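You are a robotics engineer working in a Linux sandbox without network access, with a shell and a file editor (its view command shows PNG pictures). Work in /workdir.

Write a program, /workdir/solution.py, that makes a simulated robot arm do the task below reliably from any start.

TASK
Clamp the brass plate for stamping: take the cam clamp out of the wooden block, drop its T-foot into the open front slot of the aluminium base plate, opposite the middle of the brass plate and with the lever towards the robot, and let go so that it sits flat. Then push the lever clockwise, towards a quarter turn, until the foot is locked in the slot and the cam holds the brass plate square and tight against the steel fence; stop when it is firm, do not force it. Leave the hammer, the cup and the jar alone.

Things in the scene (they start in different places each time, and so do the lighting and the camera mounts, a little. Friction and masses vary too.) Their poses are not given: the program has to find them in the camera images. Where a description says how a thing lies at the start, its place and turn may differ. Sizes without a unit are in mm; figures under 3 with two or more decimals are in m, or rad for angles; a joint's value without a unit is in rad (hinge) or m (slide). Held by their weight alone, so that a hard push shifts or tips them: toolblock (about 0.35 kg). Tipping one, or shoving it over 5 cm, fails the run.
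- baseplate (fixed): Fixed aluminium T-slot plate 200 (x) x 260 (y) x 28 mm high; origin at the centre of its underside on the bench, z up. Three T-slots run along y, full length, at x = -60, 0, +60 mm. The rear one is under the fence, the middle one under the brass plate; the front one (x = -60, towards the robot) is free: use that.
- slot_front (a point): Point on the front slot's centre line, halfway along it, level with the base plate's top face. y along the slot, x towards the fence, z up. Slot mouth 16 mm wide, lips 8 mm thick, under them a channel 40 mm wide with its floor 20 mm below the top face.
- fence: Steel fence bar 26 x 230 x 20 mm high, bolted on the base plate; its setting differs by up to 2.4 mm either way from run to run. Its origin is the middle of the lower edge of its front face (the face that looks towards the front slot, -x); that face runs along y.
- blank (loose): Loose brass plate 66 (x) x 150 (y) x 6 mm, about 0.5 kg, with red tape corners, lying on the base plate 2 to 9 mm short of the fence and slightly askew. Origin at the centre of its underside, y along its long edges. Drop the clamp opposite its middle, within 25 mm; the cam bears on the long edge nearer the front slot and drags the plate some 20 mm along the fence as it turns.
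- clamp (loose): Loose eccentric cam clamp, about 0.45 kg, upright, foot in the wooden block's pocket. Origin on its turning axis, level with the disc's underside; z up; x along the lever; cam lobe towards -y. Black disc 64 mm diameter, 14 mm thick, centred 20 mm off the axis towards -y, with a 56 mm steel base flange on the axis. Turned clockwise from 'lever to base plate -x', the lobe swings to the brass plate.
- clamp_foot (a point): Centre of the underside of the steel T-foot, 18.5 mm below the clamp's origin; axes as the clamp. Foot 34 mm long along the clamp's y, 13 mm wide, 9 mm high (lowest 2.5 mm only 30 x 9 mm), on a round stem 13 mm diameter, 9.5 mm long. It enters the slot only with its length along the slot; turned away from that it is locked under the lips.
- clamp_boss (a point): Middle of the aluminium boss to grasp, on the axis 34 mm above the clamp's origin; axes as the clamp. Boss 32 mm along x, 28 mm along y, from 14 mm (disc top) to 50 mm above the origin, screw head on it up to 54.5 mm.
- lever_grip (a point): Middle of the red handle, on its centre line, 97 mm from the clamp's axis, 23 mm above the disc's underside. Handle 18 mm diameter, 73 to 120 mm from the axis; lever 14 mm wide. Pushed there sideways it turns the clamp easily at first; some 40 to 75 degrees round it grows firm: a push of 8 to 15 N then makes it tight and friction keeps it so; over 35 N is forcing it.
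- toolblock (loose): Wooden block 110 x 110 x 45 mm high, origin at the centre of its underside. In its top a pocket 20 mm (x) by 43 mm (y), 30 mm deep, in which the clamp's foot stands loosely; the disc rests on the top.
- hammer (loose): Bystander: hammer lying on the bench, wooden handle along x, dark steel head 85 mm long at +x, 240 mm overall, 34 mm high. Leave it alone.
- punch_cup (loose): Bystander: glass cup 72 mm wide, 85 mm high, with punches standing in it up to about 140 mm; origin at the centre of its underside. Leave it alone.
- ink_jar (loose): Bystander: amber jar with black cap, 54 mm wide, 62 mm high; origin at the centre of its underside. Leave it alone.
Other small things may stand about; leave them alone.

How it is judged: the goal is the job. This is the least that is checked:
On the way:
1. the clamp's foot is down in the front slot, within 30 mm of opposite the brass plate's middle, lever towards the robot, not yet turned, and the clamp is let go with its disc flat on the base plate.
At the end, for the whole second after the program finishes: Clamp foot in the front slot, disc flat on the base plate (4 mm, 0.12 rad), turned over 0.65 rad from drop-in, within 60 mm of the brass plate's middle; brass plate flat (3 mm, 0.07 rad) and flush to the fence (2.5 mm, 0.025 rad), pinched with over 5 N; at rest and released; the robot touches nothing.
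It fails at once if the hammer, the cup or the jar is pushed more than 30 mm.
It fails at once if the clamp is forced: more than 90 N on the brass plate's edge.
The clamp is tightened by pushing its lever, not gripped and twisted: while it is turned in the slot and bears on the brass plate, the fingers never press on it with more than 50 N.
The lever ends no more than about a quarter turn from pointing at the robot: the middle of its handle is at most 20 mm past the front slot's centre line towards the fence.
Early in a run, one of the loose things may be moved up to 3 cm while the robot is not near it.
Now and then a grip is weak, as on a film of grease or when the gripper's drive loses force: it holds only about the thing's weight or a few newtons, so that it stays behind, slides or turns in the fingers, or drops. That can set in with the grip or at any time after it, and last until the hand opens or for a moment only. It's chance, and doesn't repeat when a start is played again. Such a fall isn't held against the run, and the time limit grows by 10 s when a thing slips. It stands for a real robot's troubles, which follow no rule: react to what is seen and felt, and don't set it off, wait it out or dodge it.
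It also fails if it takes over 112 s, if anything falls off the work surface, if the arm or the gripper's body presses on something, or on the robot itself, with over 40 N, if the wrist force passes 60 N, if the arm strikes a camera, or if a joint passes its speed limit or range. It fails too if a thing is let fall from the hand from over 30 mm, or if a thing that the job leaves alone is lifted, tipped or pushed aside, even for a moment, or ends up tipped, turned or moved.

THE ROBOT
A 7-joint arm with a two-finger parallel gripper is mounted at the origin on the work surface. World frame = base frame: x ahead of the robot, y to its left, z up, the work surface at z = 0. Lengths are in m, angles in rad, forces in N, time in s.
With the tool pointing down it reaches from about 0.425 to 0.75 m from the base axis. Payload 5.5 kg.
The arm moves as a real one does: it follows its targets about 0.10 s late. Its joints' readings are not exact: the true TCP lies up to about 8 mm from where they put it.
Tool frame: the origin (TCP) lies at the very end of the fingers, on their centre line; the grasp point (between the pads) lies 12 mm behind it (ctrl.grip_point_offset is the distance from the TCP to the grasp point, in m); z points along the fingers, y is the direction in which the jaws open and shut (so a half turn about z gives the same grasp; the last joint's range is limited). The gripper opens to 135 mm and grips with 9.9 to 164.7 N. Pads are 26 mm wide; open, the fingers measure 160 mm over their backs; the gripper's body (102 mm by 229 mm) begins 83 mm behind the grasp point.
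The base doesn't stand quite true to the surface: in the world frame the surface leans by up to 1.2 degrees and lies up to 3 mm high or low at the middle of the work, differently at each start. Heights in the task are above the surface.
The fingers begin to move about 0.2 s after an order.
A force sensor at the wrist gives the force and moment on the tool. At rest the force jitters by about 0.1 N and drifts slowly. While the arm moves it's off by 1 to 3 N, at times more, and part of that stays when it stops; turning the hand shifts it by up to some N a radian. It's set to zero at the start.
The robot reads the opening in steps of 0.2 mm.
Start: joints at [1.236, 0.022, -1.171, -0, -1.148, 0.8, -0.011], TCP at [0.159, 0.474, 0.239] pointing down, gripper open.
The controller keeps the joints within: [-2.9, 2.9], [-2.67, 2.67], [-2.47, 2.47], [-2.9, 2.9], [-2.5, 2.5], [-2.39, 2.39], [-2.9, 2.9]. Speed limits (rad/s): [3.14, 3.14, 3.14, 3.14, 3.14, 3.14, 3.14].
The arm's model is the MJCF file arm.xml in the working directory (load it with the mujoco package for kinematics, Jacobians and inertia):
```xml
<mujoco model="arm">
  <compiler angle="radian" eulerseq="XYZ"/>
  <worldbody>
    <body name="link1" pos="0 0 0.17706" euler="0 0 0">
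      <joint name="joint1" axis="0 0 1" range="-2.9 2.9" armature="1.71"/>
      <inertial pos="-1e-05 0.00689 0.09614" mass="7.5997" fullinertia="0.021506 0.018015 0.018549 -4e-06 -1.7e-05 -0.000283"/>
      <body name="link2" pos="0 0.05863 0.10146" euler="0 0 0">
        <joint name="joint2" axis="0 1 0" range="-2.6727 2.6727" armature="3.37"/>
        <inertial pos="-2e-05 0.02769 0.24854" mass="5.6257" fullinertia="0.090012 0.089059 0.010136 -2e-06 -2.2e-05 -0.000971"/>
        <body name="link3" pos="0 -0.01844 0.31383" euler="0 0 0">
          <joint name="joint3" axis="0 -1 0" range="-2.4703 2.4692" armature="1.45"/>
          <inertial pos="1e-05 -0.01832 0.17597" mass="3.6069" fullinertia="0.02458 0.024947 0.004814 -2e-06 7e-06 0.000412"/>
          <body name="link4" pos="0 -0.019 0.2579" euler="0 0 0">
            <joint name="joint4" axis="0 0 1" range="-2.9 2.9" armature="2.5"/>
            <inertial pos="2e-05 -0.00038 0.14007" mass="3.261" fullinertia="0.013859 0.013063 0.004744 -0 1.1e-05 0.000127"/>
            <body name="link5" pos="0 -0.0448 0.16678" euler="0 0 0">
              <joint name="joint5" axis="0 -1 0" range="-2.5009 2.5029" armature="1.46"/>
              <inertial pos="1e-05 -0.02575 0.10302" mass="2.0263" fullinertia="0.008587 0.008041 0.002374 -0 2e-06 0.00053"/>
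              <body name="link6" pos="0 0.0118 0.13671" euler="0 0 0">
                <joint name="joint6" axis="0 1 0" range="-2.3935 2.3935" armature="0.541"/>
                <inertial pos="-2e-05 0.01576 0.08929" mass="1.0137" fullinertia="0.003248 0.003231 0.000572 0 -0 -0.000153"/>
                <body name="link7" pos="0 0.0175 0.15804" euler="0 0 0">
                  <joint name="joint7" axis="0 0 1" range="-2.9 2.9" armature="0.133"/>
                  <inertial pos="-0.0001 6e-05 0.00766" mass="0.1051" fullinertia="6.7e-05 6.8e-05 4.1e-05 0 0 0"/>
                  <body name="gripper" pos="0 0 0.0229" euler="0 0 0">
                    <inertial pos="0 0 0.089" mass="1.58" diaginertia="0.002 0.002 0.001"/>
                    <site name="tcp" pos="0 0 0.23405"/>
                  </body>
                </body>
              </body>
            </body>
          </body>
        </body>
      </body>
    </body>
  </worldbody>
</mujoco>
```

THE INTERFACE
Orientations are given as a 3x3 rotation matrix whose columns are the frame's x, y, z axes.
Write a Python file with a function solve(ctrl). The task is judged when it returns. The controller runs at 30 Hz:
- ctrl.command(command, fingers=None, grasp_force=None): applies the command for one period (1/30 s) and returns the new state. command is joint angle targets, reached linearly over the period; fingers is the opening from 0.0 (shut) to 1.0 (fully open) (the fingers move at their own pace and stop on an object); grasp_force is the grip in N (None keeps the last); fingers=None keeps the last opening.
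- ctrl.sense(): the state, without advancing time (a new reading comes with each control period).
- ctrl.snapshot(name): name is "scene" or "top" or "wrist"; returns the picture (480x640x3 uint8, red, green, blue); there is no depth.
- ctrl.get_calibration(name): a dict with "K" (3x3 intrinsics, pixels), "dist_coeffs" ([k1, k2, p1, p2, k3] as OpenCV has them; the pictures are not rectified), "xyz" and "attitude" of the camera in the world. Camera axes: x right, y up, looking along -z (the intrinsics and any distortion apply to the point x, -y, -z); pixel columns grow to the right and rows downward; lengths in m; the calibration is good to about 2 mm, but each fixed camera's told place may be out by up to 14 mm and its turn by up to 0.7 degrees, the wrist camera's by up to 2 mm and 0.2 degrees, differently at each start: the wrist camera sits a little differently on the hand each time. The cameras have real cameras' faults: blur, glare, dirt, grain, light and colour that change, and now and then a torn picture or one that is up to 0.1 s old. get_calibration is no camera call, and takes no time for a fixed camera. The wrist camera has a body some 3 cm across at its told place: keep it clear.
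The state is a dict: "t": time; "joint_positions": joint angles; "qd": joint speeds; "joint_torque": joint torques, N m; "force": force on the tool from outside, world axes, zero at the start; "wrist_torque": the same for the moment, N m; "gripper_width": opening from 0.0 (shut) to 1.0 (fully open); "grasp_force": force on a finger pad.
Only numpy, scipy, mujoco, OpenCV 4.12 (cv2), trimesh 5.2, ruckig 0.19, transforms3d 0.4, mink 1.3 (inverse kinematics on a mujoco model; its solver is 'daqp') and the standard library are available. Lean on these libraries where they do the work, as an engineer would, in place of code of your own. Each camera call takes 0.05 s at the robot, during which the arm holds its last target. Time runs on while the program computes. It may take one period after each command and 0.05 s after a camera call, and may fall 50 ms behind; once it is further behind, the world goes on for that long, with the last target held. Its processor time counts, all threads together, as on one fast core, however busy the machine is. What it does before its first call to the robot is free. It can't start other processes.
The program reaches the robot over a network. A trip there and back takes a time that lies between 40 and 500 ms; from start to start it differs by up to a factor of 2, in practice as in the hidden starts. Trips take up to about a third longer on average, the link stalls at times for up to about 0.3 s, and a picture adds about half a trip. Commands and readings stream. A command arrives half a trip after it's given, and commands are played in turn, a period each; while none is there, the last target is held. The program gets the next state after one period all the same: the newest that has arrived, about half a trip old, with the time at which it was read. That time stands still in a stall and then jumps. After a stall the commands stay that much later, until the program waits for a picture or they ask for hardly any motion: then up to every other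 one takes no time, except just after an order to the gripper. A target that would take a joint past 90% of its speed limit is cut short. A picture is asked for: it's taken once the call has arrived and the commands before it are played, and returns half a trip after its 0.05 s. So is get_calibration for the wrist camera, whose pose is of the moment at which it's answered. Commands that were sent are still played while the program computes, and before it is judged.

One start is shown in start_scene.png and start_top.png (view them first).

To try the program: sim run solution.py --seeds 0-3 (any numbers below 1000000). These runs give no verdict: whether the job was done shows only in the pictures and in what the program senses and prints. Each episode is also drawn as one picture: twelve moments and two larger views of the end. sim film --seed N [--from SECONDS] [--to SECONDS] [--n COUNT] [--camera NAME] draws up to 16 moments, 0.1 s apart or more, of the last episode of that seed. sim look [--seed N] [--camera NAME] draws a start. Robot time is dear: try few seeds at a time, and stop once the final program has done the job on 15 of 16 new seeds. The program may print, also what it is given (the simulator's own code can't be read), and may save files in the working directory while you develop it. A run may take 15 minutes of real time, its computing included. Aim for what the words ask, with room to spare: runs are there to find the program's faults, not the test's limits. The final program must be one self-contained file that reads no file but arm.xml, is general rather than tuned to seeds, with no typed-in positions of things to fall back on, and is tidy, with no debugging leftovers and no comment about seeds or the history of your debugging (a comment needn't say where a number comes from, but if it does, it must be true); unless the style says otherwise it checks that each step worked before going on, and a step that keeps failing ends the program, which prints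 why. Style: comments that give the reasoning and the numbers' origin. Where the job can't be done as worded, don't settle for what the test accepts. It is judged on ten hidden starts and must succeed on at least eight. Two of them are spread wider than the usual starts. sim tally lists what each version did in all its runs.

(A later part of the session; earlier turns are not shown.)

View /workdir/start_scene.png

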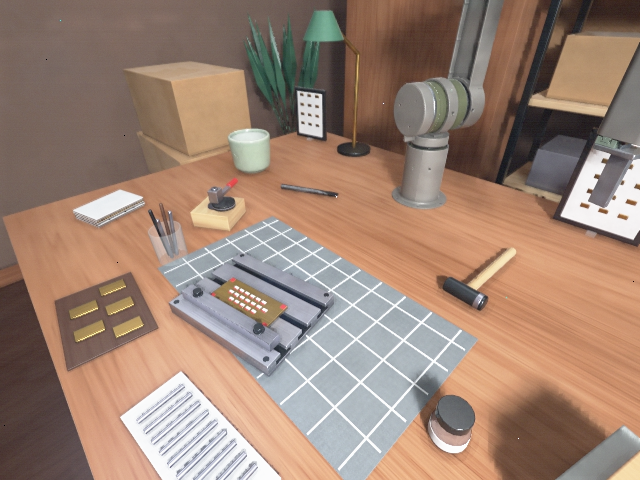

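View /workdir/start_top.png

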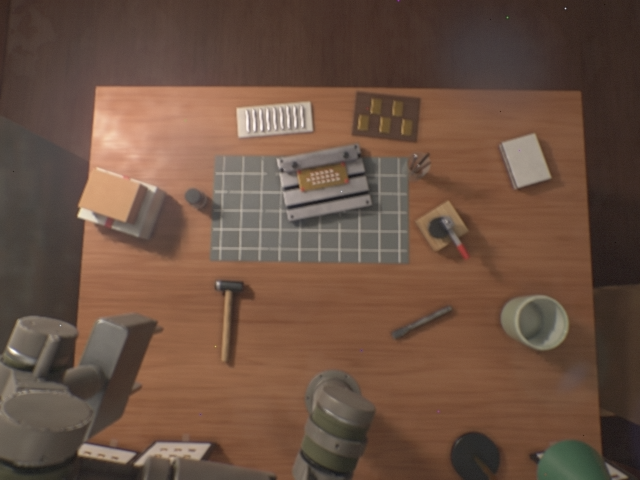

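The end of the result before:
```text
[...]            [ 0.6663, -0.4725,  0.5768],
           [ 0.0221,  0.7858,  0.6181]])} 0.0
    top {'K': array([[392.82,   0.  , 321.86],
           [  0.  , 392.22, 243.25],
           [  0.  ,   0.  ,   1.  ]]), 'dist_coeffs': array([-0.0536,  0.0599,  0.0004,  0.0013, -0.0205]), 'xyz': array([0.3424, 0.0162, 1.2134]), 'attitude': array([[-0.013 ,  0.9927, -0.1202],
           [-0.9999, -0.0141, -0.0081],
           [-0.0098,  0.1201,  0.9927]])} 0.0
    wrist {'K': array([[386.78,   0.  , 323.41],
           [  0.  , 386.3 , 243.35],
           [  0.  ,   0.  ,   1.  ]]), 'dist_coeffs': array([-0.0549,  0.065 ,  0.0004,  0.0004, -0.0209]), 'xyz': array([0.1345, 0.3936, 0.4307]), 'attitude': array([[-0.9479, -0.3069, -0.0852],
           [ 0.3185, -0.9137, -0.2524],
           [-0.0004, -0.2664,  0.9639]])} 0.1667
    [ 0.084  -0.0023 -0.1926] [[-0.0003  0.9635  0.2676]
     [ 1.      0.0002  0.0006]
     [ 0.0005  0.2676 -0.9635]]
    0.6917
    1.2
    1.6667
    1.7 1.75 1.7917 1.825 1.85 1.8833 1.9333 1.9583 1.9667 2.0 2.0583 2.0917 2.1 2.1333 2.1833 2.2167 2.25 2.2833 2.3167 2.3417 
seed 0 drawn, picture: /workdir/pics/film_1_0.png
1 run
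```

```bash
cd /workdir; cat > p1.py <<'E'
import numpy as np, mujoco, cv2, mink, pickle, time
from scipy.spatial.transform import Rotation as Rot
np.set_printoptions(precision=4,suppress=True)
m=mujoco.MjModel.from_xml_path('arm.xml'); cfg=mink.Configuration(m)
ft=mink.FrameTask('tcp','site',1.,.3); pt=mink.PostureTask(m,1e-3); pt.set_target(np.array([0,.022,-1.171,0,-1.148,.8,0]))
def fk(q):
    cfg.update(q); return cfg.get_transform_frame_to_world('tcp','site').as_matrix()
def ik(T,q):
    cfg.update(q); ft.set_target(mink.SE3.from_matrix(T))
    for i in range(30):
        v=mink.solve_ik(cfg,[ft,pt],1,'daqp',damping=1e-7); n=np.abs(v).max(); cfg.integrate_inplace(v,min(1,.3/max(n,1e-9)))
        if n<1e-5: break
    return cfg.q.copy()
def down(p,yaw):
    T=np.eye(4); c,s=np.cos(yaw),np.sin(yaw); T[:3,:3]=[[c,s,0],[s,-c,0],[0,0,-1]]; T[:3,3]=p; return T
def back(c,uv,z):
    n=cv2.undistortPoints(np.array([[uv]],float),c['K'],c['dist_coeffs'])[0,0]; d=c['attitude']@[n[0],-n[1],-1]; return c['xyz']+d*(z-c['xyz'][2])/d[2]
def solve(ctrl):
    q=ctrl.sense()['joint_positions']; rec=[]
    c=ctrl.get_calibration('top'); im=ctrl.snapshot('top'); rec.append(dict(im=im,cal=c,name='top'))
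    rec.append(dict(im=ctrl.snapshot('scene'),cal=ctrl.get_calibration('scene'),name='scene'))
    f=cv2.GaussianBlur(im.astype(np.float32),(0,0),1.5); s=f.sum(2)+30
    red=(f[...,0]-2*f[...,1]+f[...,2])/s; red[:,:370]=-9; red[:,520:]=-9; red[:190]=-9; red[330:]=-9
    v,u=np.unravel_index(red.argmax(),red.shape); h=back(c,(u,v),.068)
    g=cv2.GaussianBlur(s,(0,0),4)[v-45:v,u-35:u+35]; a,b=np.unravel_index(g.argmin(),g.shape); dsc=back(c,(u-35+b,v-45+a),.06)
    yaw=np.arctan2(*(h-dsc)[1::-1])-.22; cp=h-.097*np.array([np.cos(yaw),np.sin(yaw),0])
    y=cv2.GaussianBlur((f[...,1]-f[...,2])/s,(0,0),4); y[:160]=0; y[230:]=0; y[:,:240]=0; y[:,380:]=0
    v,u=np.unravel_index(y.argmax(),y.shape); bp=back(c,(u,v),.034); print(cp,yaw,bp)
    def go(T,dur):
        nonlocal q
        q1=ik(T,q); n=int(dur*30)
        for i in range(1,n+1):
            x=i/n; ctrl.command(q+(q1-q)*(x**3*(10-15*x+6*x*x)))
        q=q1
        for i in range(10): ctrl.command(q)
        im=ctrl.snapshot('wrist'); cal=ctrl.get_calibration('wrist'); s=ctrl.sense()
        F=fk(s['joint_positions']); C=np.eye(4); C[:3,:3]=cal['attitude']; C[:3,3]=cal['xyz']; X=np.linalg.inv(F)@C
        print(round(s['t'],2),q,(F-T)[:3,3]*1e3,X[:3,3]*1e3,Rot.from_matrix(X[:3,:3]).as_rotvec(),s['force'])
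        rec.append(dict(im=im,cal=cal,name='wrist',s=s,F=F,T=T))
    go(down([bp[0]-.03,bp[1],.22],np.pi),3)
    go(down([bp[0]-.06,bp[1],.12],np.pi),1.3)
    go(down([bp[0],bp[1]-.04,.15],np.pi+.4),1.3)
    go(down([cp[0],cp[1],.25],yaw),2)
    go(down([cp[0],cp[1],.16],yaw),1.3)
    go(down([cp[0],cp[1],.125],yaw),1.)
    go(down([cp[0],cp[1],.15],yaw+.8),1.3)
    pickle.dump(rec,open(f'd/p1_{int(abs(bp[0]*1e4))}.pkl','wb'))
E
sim run p1.py --seeds 0-2; ls d
```

```text
seed 0: ran (21.79 s)
  peaks (forces smoothed over 0.04 s; joint_speed as a share of its limit): {'wrist_N': 1.53, 'joint_speed': 0.36}
  printed:
    [ 0.4917 -0.1776  0.068 ] -2.1041687008902445 [0.572 0.009 0.034]
    5.05 [ 0.0061  0.1314 -1.106   0.     -1.0877  0.8164  0.0061] [0.0045 0.1784 0.0035] [  83.9589   -2.3139 -192.5929] [2.0765 2.0771 0.2836] [ 0.8752 -0.7491 -0.2386]
    7.53 [ 0.0065  0.0412 -1.3993  0.     -1.0935  0.6075  0.0065] [ 0.0295 -0.3992  0.012 ] [  83.9596   -2.3113 -192.5949] [2.0765 2.0771 0.2836] [ 0.7663 -0.5195 -0.2043]
    10.01 [-0.0641  0.2081 -1.17   -0.     -1.0337  0.7298 -0.4641] [ 0.0026  0.0234 -0.0078] [  83.958    -2.3129 -192.5928] [2.0765 2.0771 0.2836] [ 0.6539 -0.5796  0.0629]
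    13.22 [-0.3575  0.0899 -1.0845 -0.     -1.1155  0.8517 -1.3949] [0.0639 0.0648 0.027 ] [  83.9592   -2.3139 -192.5968] [2.0765 2.0771 0.2837] [0.38   0.2119 0.0089]
    15.66 [-0.3575  0.068  -1.2908 -0.     -1.0996  0.6833 -1.3949] [0.0858 0.0578 0.1134] [  83.9564   -2.3146 -192.5989] [2.0765 2.0771 0.2837] [ 0.2656 -0.0452 -0.0727]
    17.83 [-0.3575  0.0704 -1.3607 -0.     -1.0839  0.6267 -1.3949] [-0.0482 -0.2631  0.034 ] [  83.9597   -2.3109 -192.595 ] [2.0765 2.0771 0.2836] [-0.2265 -0.1128 -0.2542]
    20.34 [-0.3574  0.068  -1.3114 -0.     -1.0955  0.6667 -2.1949] [-0.1501 -0.2303 -0.7394] [  83.9798   -2.3478 -192.1899] [2.076  2.0767 0.2834] [-0.2445 -0.0258  0.3175]
seed 1: ran (21.87 s, 0.05 s of it while the program computed)
  peaks (forces smoothed over 0.04 s; joint_speed as a share of its limit): {'wrist_N': 2.99, 'joint_speed': 0.36}
  printed:
    [ 0.5138 -0.379   0.068 ] -3.3232784704485954 [0.5545 0.0977 0.034 ]
    5.1 [ 0.1736  0.1078 -1.129   0.     -1.0998  0.805   0.1736] [-0.0231  0.1443  0.001 ] [  83.9585   -2.3154 -192.5923] [2.0765 2.0771 0.2836] [-0.9784  0.4111 -0.3253]
    7.58 [ 0.1839  0.0188 -1.4208  0.     -1.1026  0.5994  0.1839] [0.019  0.0875 0.0183] [  83.9575   -2.3141 -192.5941] [2.0765 2.0771 0.2836] [-0.7368  0.049   0.2073]
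    10.05 [ 0.0936  0.165  -1.2146 -0.     -1.0531  0.7088 -0.3064] [-0.0008  0.0207 -0.0148] [  83.9593   -2.3146 -192.5968] [2.0765 2.0771 0.2836] [-0.6225  0.3292  0.2607]
    13.25 [-0.6445  0.4206 -0.7477 -0.     -0.9093  1.0639 -0.4628] [ 0.1312  0.2105 -0.0215] [  83.9606   -2.315  -192.598 ] [2.0765 2.0771 0.2836] [-0.9864  0.3361  0.4459]
    15.76 [-0.6445  0.3967 -0.9455 -0.     -0.9402  0.8593 -0.4628] [-0.1181 -0.2639  0.1372] [  83.9578   -2.3174 -192.5945] [2.0765 2.0771 0.2837] [-1.0214  0.3666  0.0018]
    17.92 [-0.6445  0.3983 -1.0115 -0.     -0.9378  0.7939 -0.4628] [0.3904 0.1411 1.0236] [  83.9586   -2.3124 -192.5894] [2.0765 2.0771 0.2836] [-0.0478  0.1191  0.4357]
    20.43 [-0.6445  0.3965 -0.965  -0.     -0.9401  0.84   -1.2628] [ 0.1561  0.3244 -1.1876] [  83.9565   -2.3212 -192.5965] [2.0765 2.0771 0.2837] [-0.2169 -0.0002 -0.3191]
seed 2: ran (21.35 s, 0.11 s of it while the program computed)
  peaks (forces smoothed over 0.04 s; joint_speed as a share of its limit): {'wrist_N': 1.63, 'joint_speed': 0.36}
  printed:
    [ 0.4581 -0.2924  0.068 ] -3.0776066038352234 [0.6983 0.0718 0.034 ]
    4.92 [ 0.0986  0.5121 -0.7029  0.     -0.8516  1.0749  0.0986] [-0.0191  0.2928  0.0205] [  83.9605   -2.3192 -192.5911] [2.0765 2.0771 0.2836] [-0.0731 -0.4098  0.3507]
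    7.31 [ 0.1032  0.4104 -1.0075  0.     -0.9312  0.7925  0.1032] [0.0024 0.0899 0.0147] [  83.9606   -2.3202 -192.5883] [2.0765 2.0771 0.2836] [-0.2826 -0.2954  0.1217]
    9.7 [ 0.0374  0.5819 -0.751  -0.     -0.8255  0.9831 -0.3626] [-0.0015  0.0229 -0.0123] [  83.9592   -2.3213 -192.593 ] [2.0765 2.0771 0.2836] [-0.1831 -0.3551  0.0173]
    12.82 [-0.5785  0.1467 -1.03   -0.     -1.0843  0.8805 -0.6425] [ 0.0907  0.1514 -0.007 ] [  83.9594   -2.3193 -192.5957] [2.0765 2.0771 0.2836] [ 0.04   -0.4735  0.0104]
    15.22 [-0.5785  0.1255 -1.2342 -0.     -1.0741  0.7078 -0.6425] [-0.0599 -0.2261  0.1139] [  83.958    -2.3201 -192.5925] [2.0765 2.0771 0.2836] [-0.1031 -0.297   0.1415]
    17.37 [-0.5785  0.1281 -1.3032 -0.     -1.0601  0.6502 -0.6425] [-0.0818 -0.2191  0.0341] [  83.9571   -2.3147 -192.5919] [2.0765 2.0771 0.2836] [-0.259 -0.256 -0.096]
    19.85 [-0.5785  0.1256 -1.2545 -0.     -1.0706  0.6909 -1.4424] [ 0.1459  0.2667 -0.5774] [  83.9593   -2.3174 -192.5951] [2.0765 2.0771 0.2836] [-0.1708 -0.2905 -0.0403]
seed 0 drawn, picture: /workdir/pics/film_4_0.png
seed 1 drawn, picture: /workdir/pics/film_4_1.png
seed 2 drawn, picture: /workdir/pics/film_4_2.png
3 run
p1_5545.pkl
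p1_5720.pkl
p1_6982.pkl
```

```bash
cd /workdir; cat > mont.py <<'E'
import cv2,numpy as np
def mont(I,out,cols=3):
    I=list(I)
    while len(I)%cols: I.append(np.zeros_like(I[0]))
    cv2.imwrite(out,np.vstack([np.hstack(I[k:k+cols]) for k in range(0,len(I),cols)])[...,::-1])
E
python -c "
import pickle;from mont import *
for k in (5720,5545,6982): mont([r['im'] for r in pickle.load(open(f'd/p1_{k}.pkl','rb'))],f'm{k}.png')"
```

View /workdir/m5720.png

View /workdir/m5545.png

View /workdir/m6982.png

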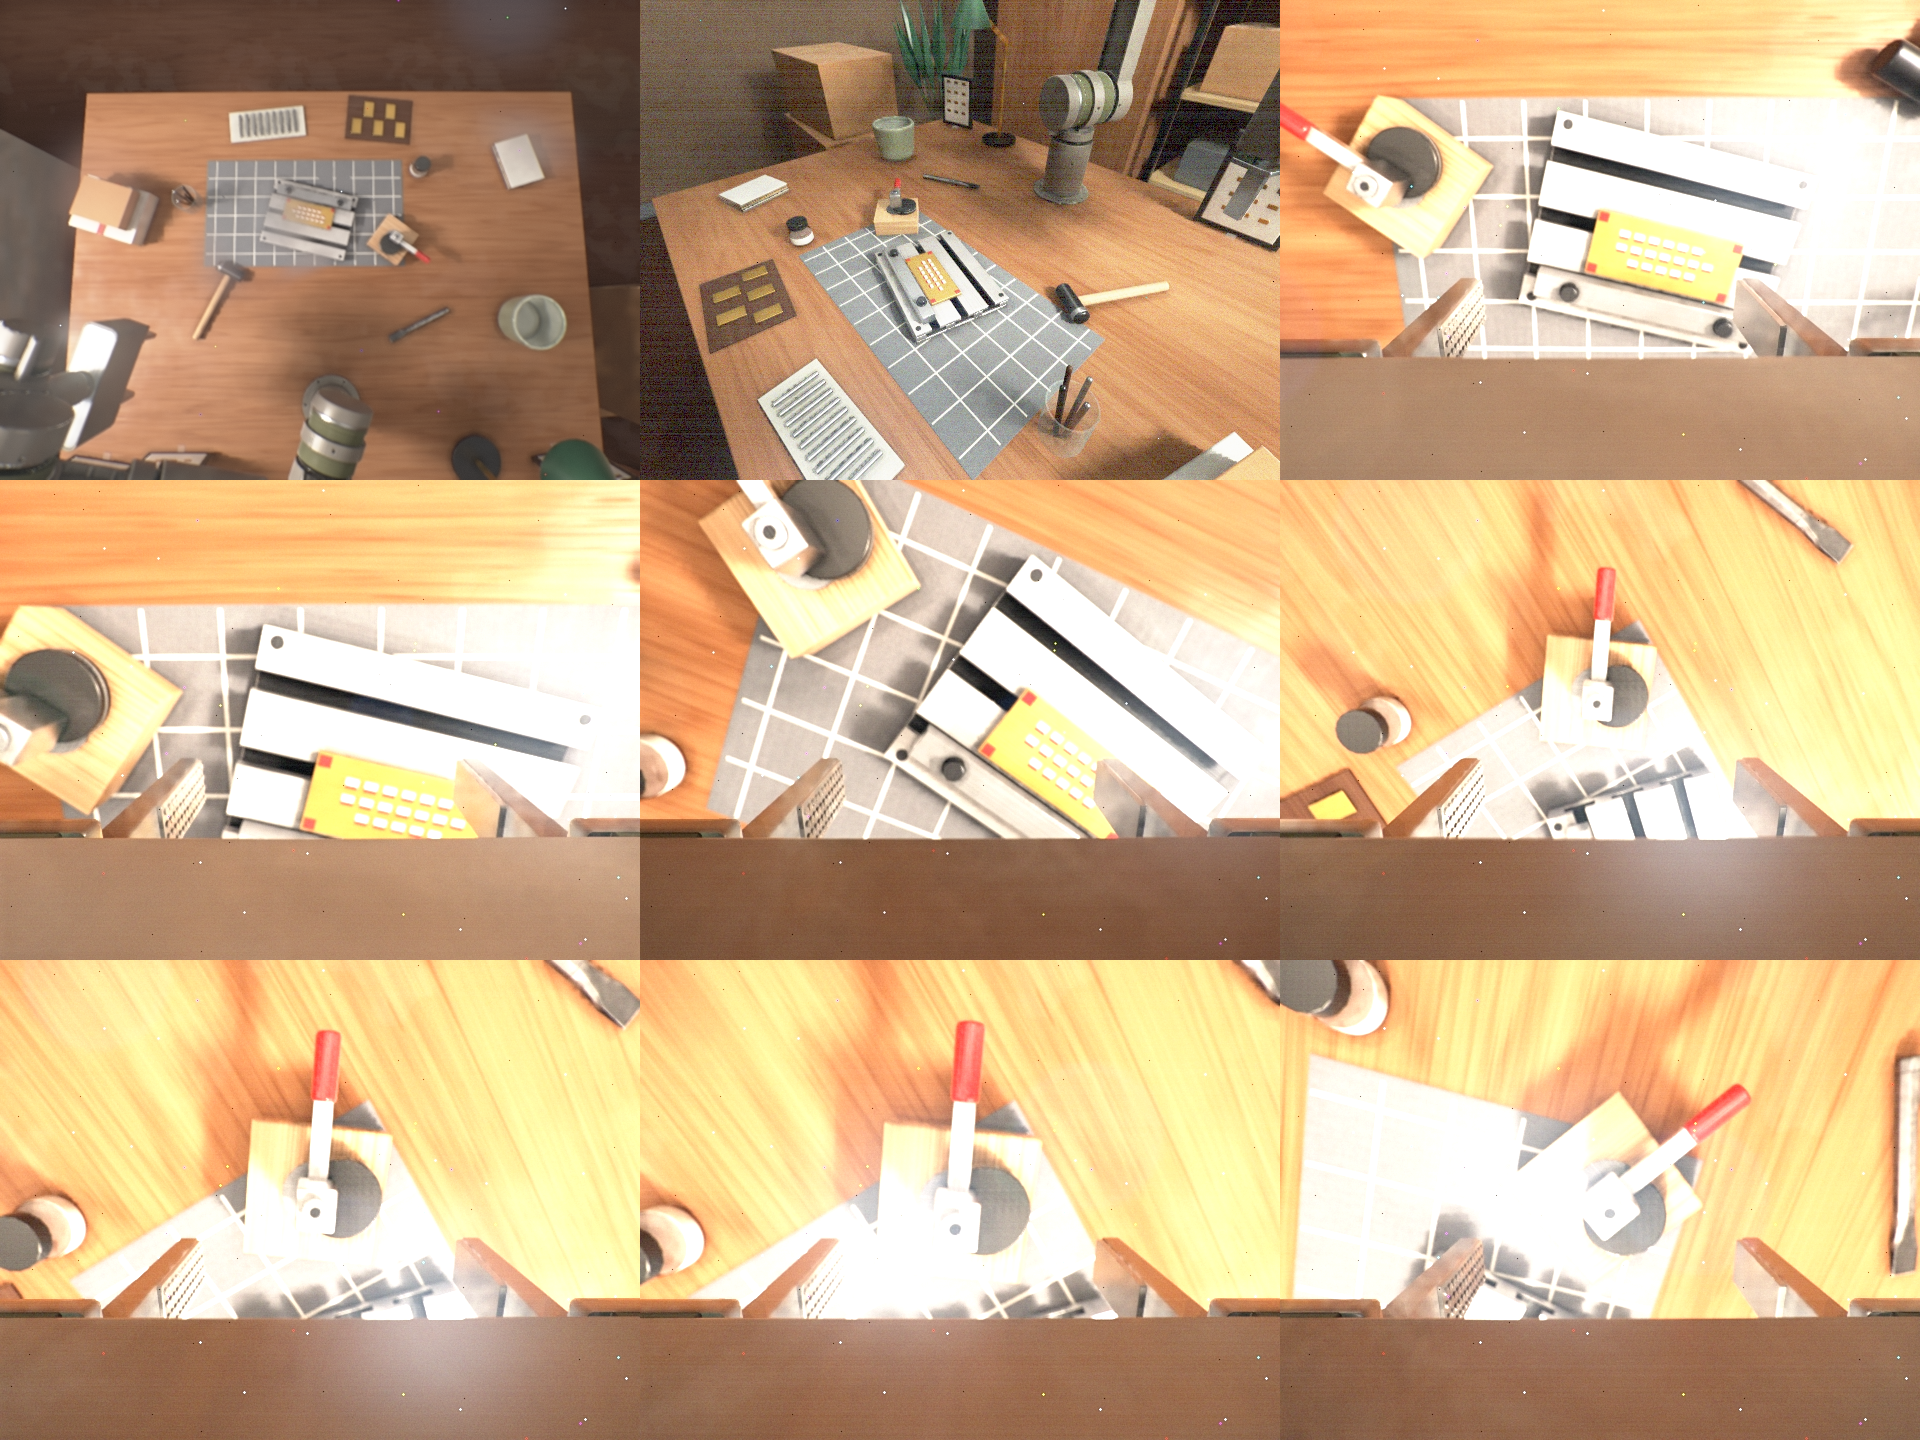

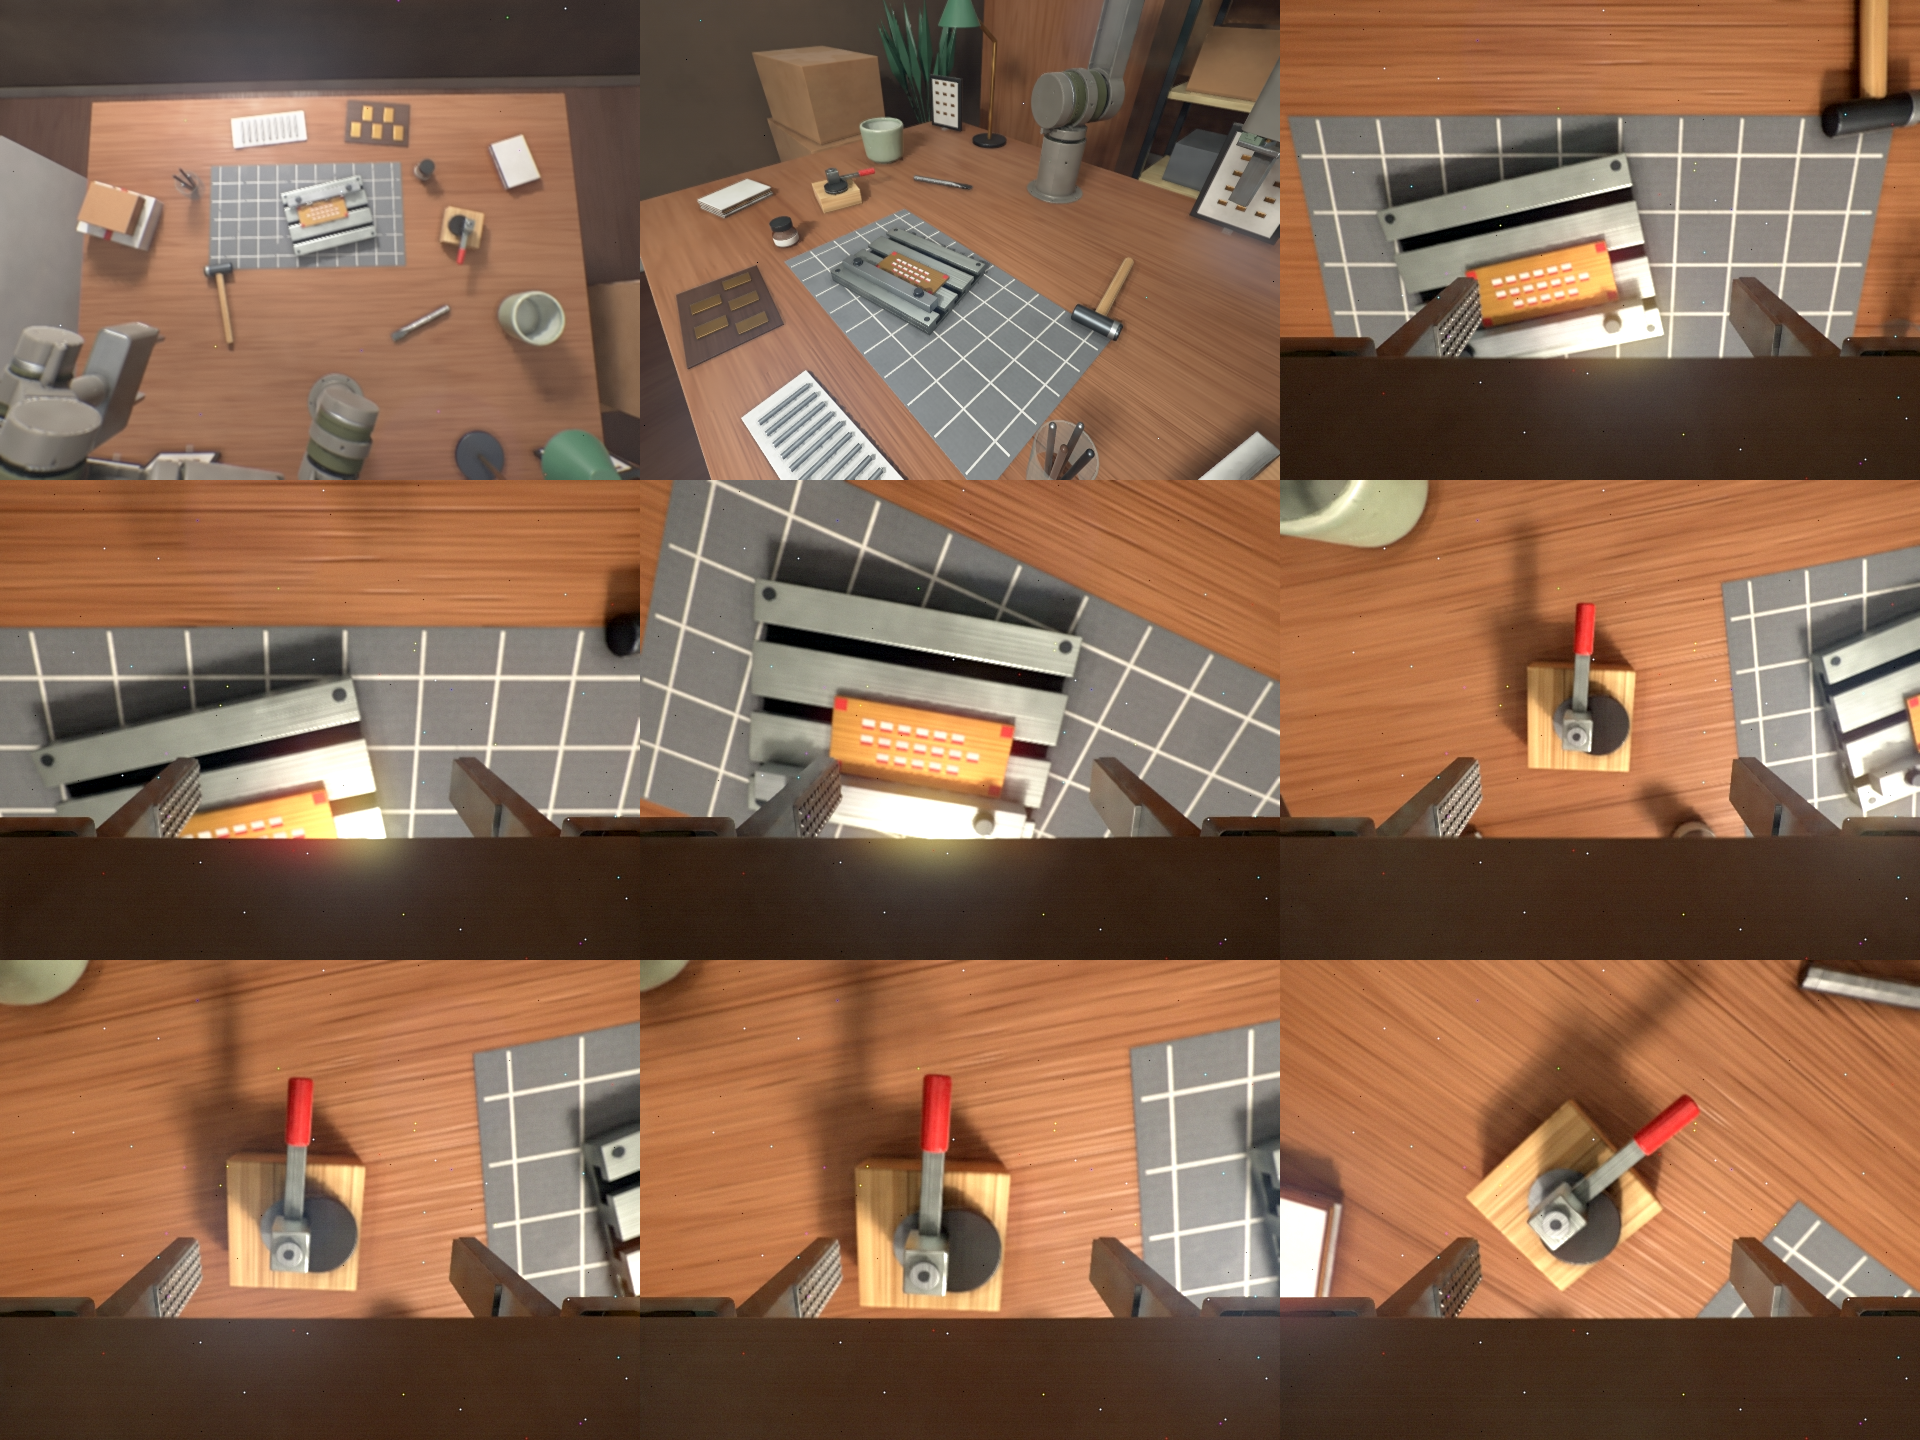

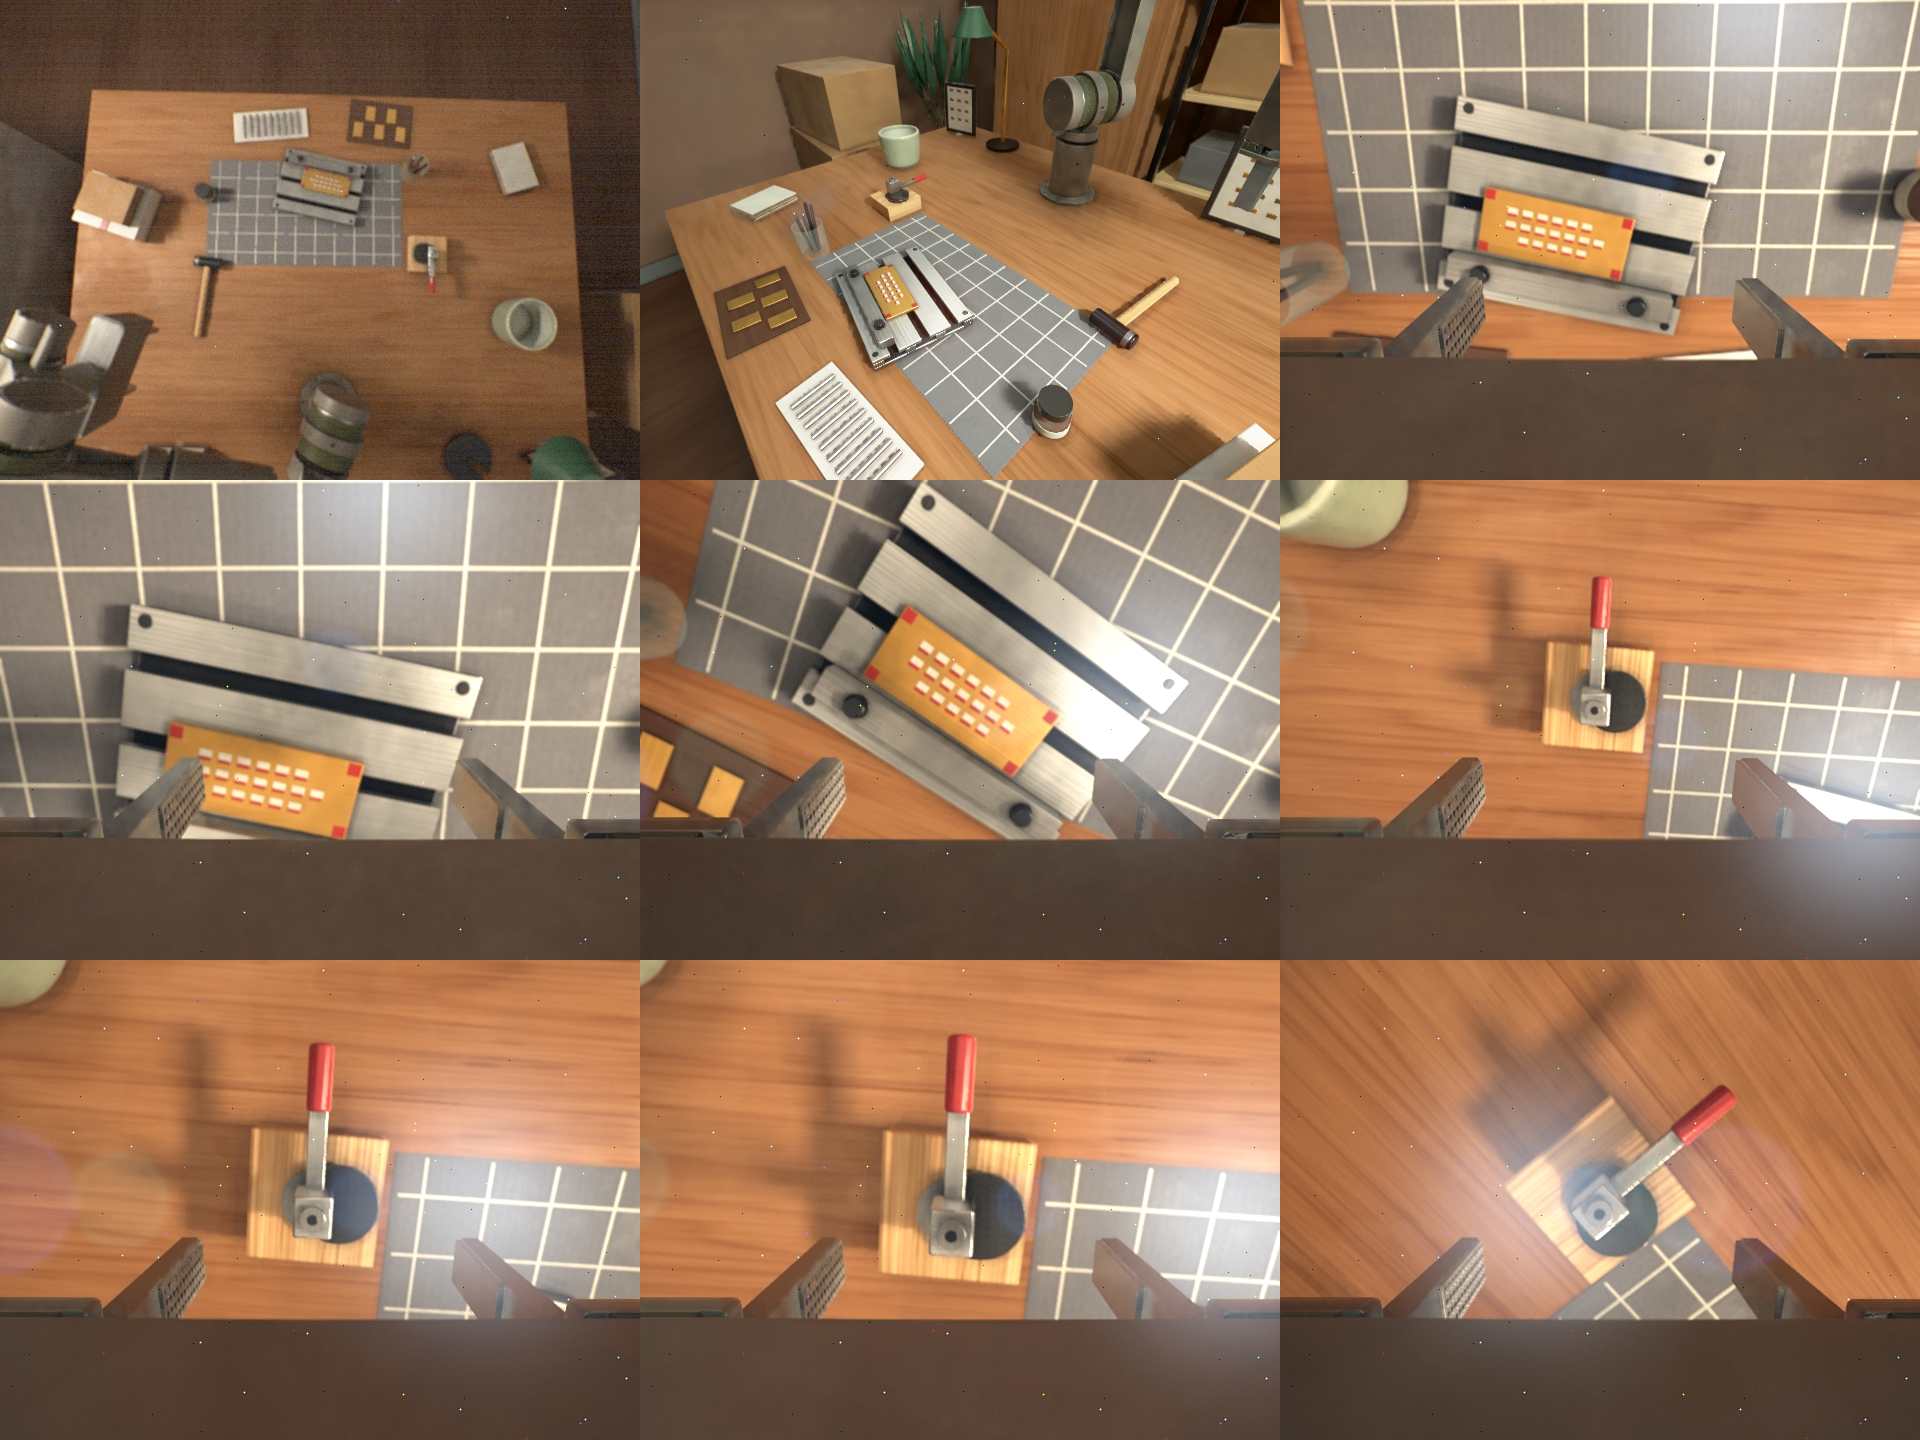

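```bash
cd /workdir; python -c "
import pickle;from mont import *
L=[]
for k in (5720,5545,6982):
  r=pickle.load(open(f'd/p1_{k}.pkl','rb'))
  L.append(cv2.resize(r[7]['im'][50:350,220:420],None,fx=3,fy=3,interpolation=cv2.INTER_CUBIC))
mont(L,'m.png')
r=pickle.load(open(f'd/p1_5720.pkl','rb'));r2=pickle.load(open(f'd/p1_6982.pkl','rb'));r3=pickle.load(open(f'd/p1_5545.pkl','rb'))
z=lambda a:cv2.resize(a,None,fx=4,fy=4,interpolation=cv2.INTER_CUBIC)
mont([z(r[4]['im'][0:160,0:400]),z(r2[3]['im'][110:270,100:500]),z(r3[4]['im'][85:245,70:470])],'m2.png',1)"
```

View /workdir/m.png

View /workdir/m2.png

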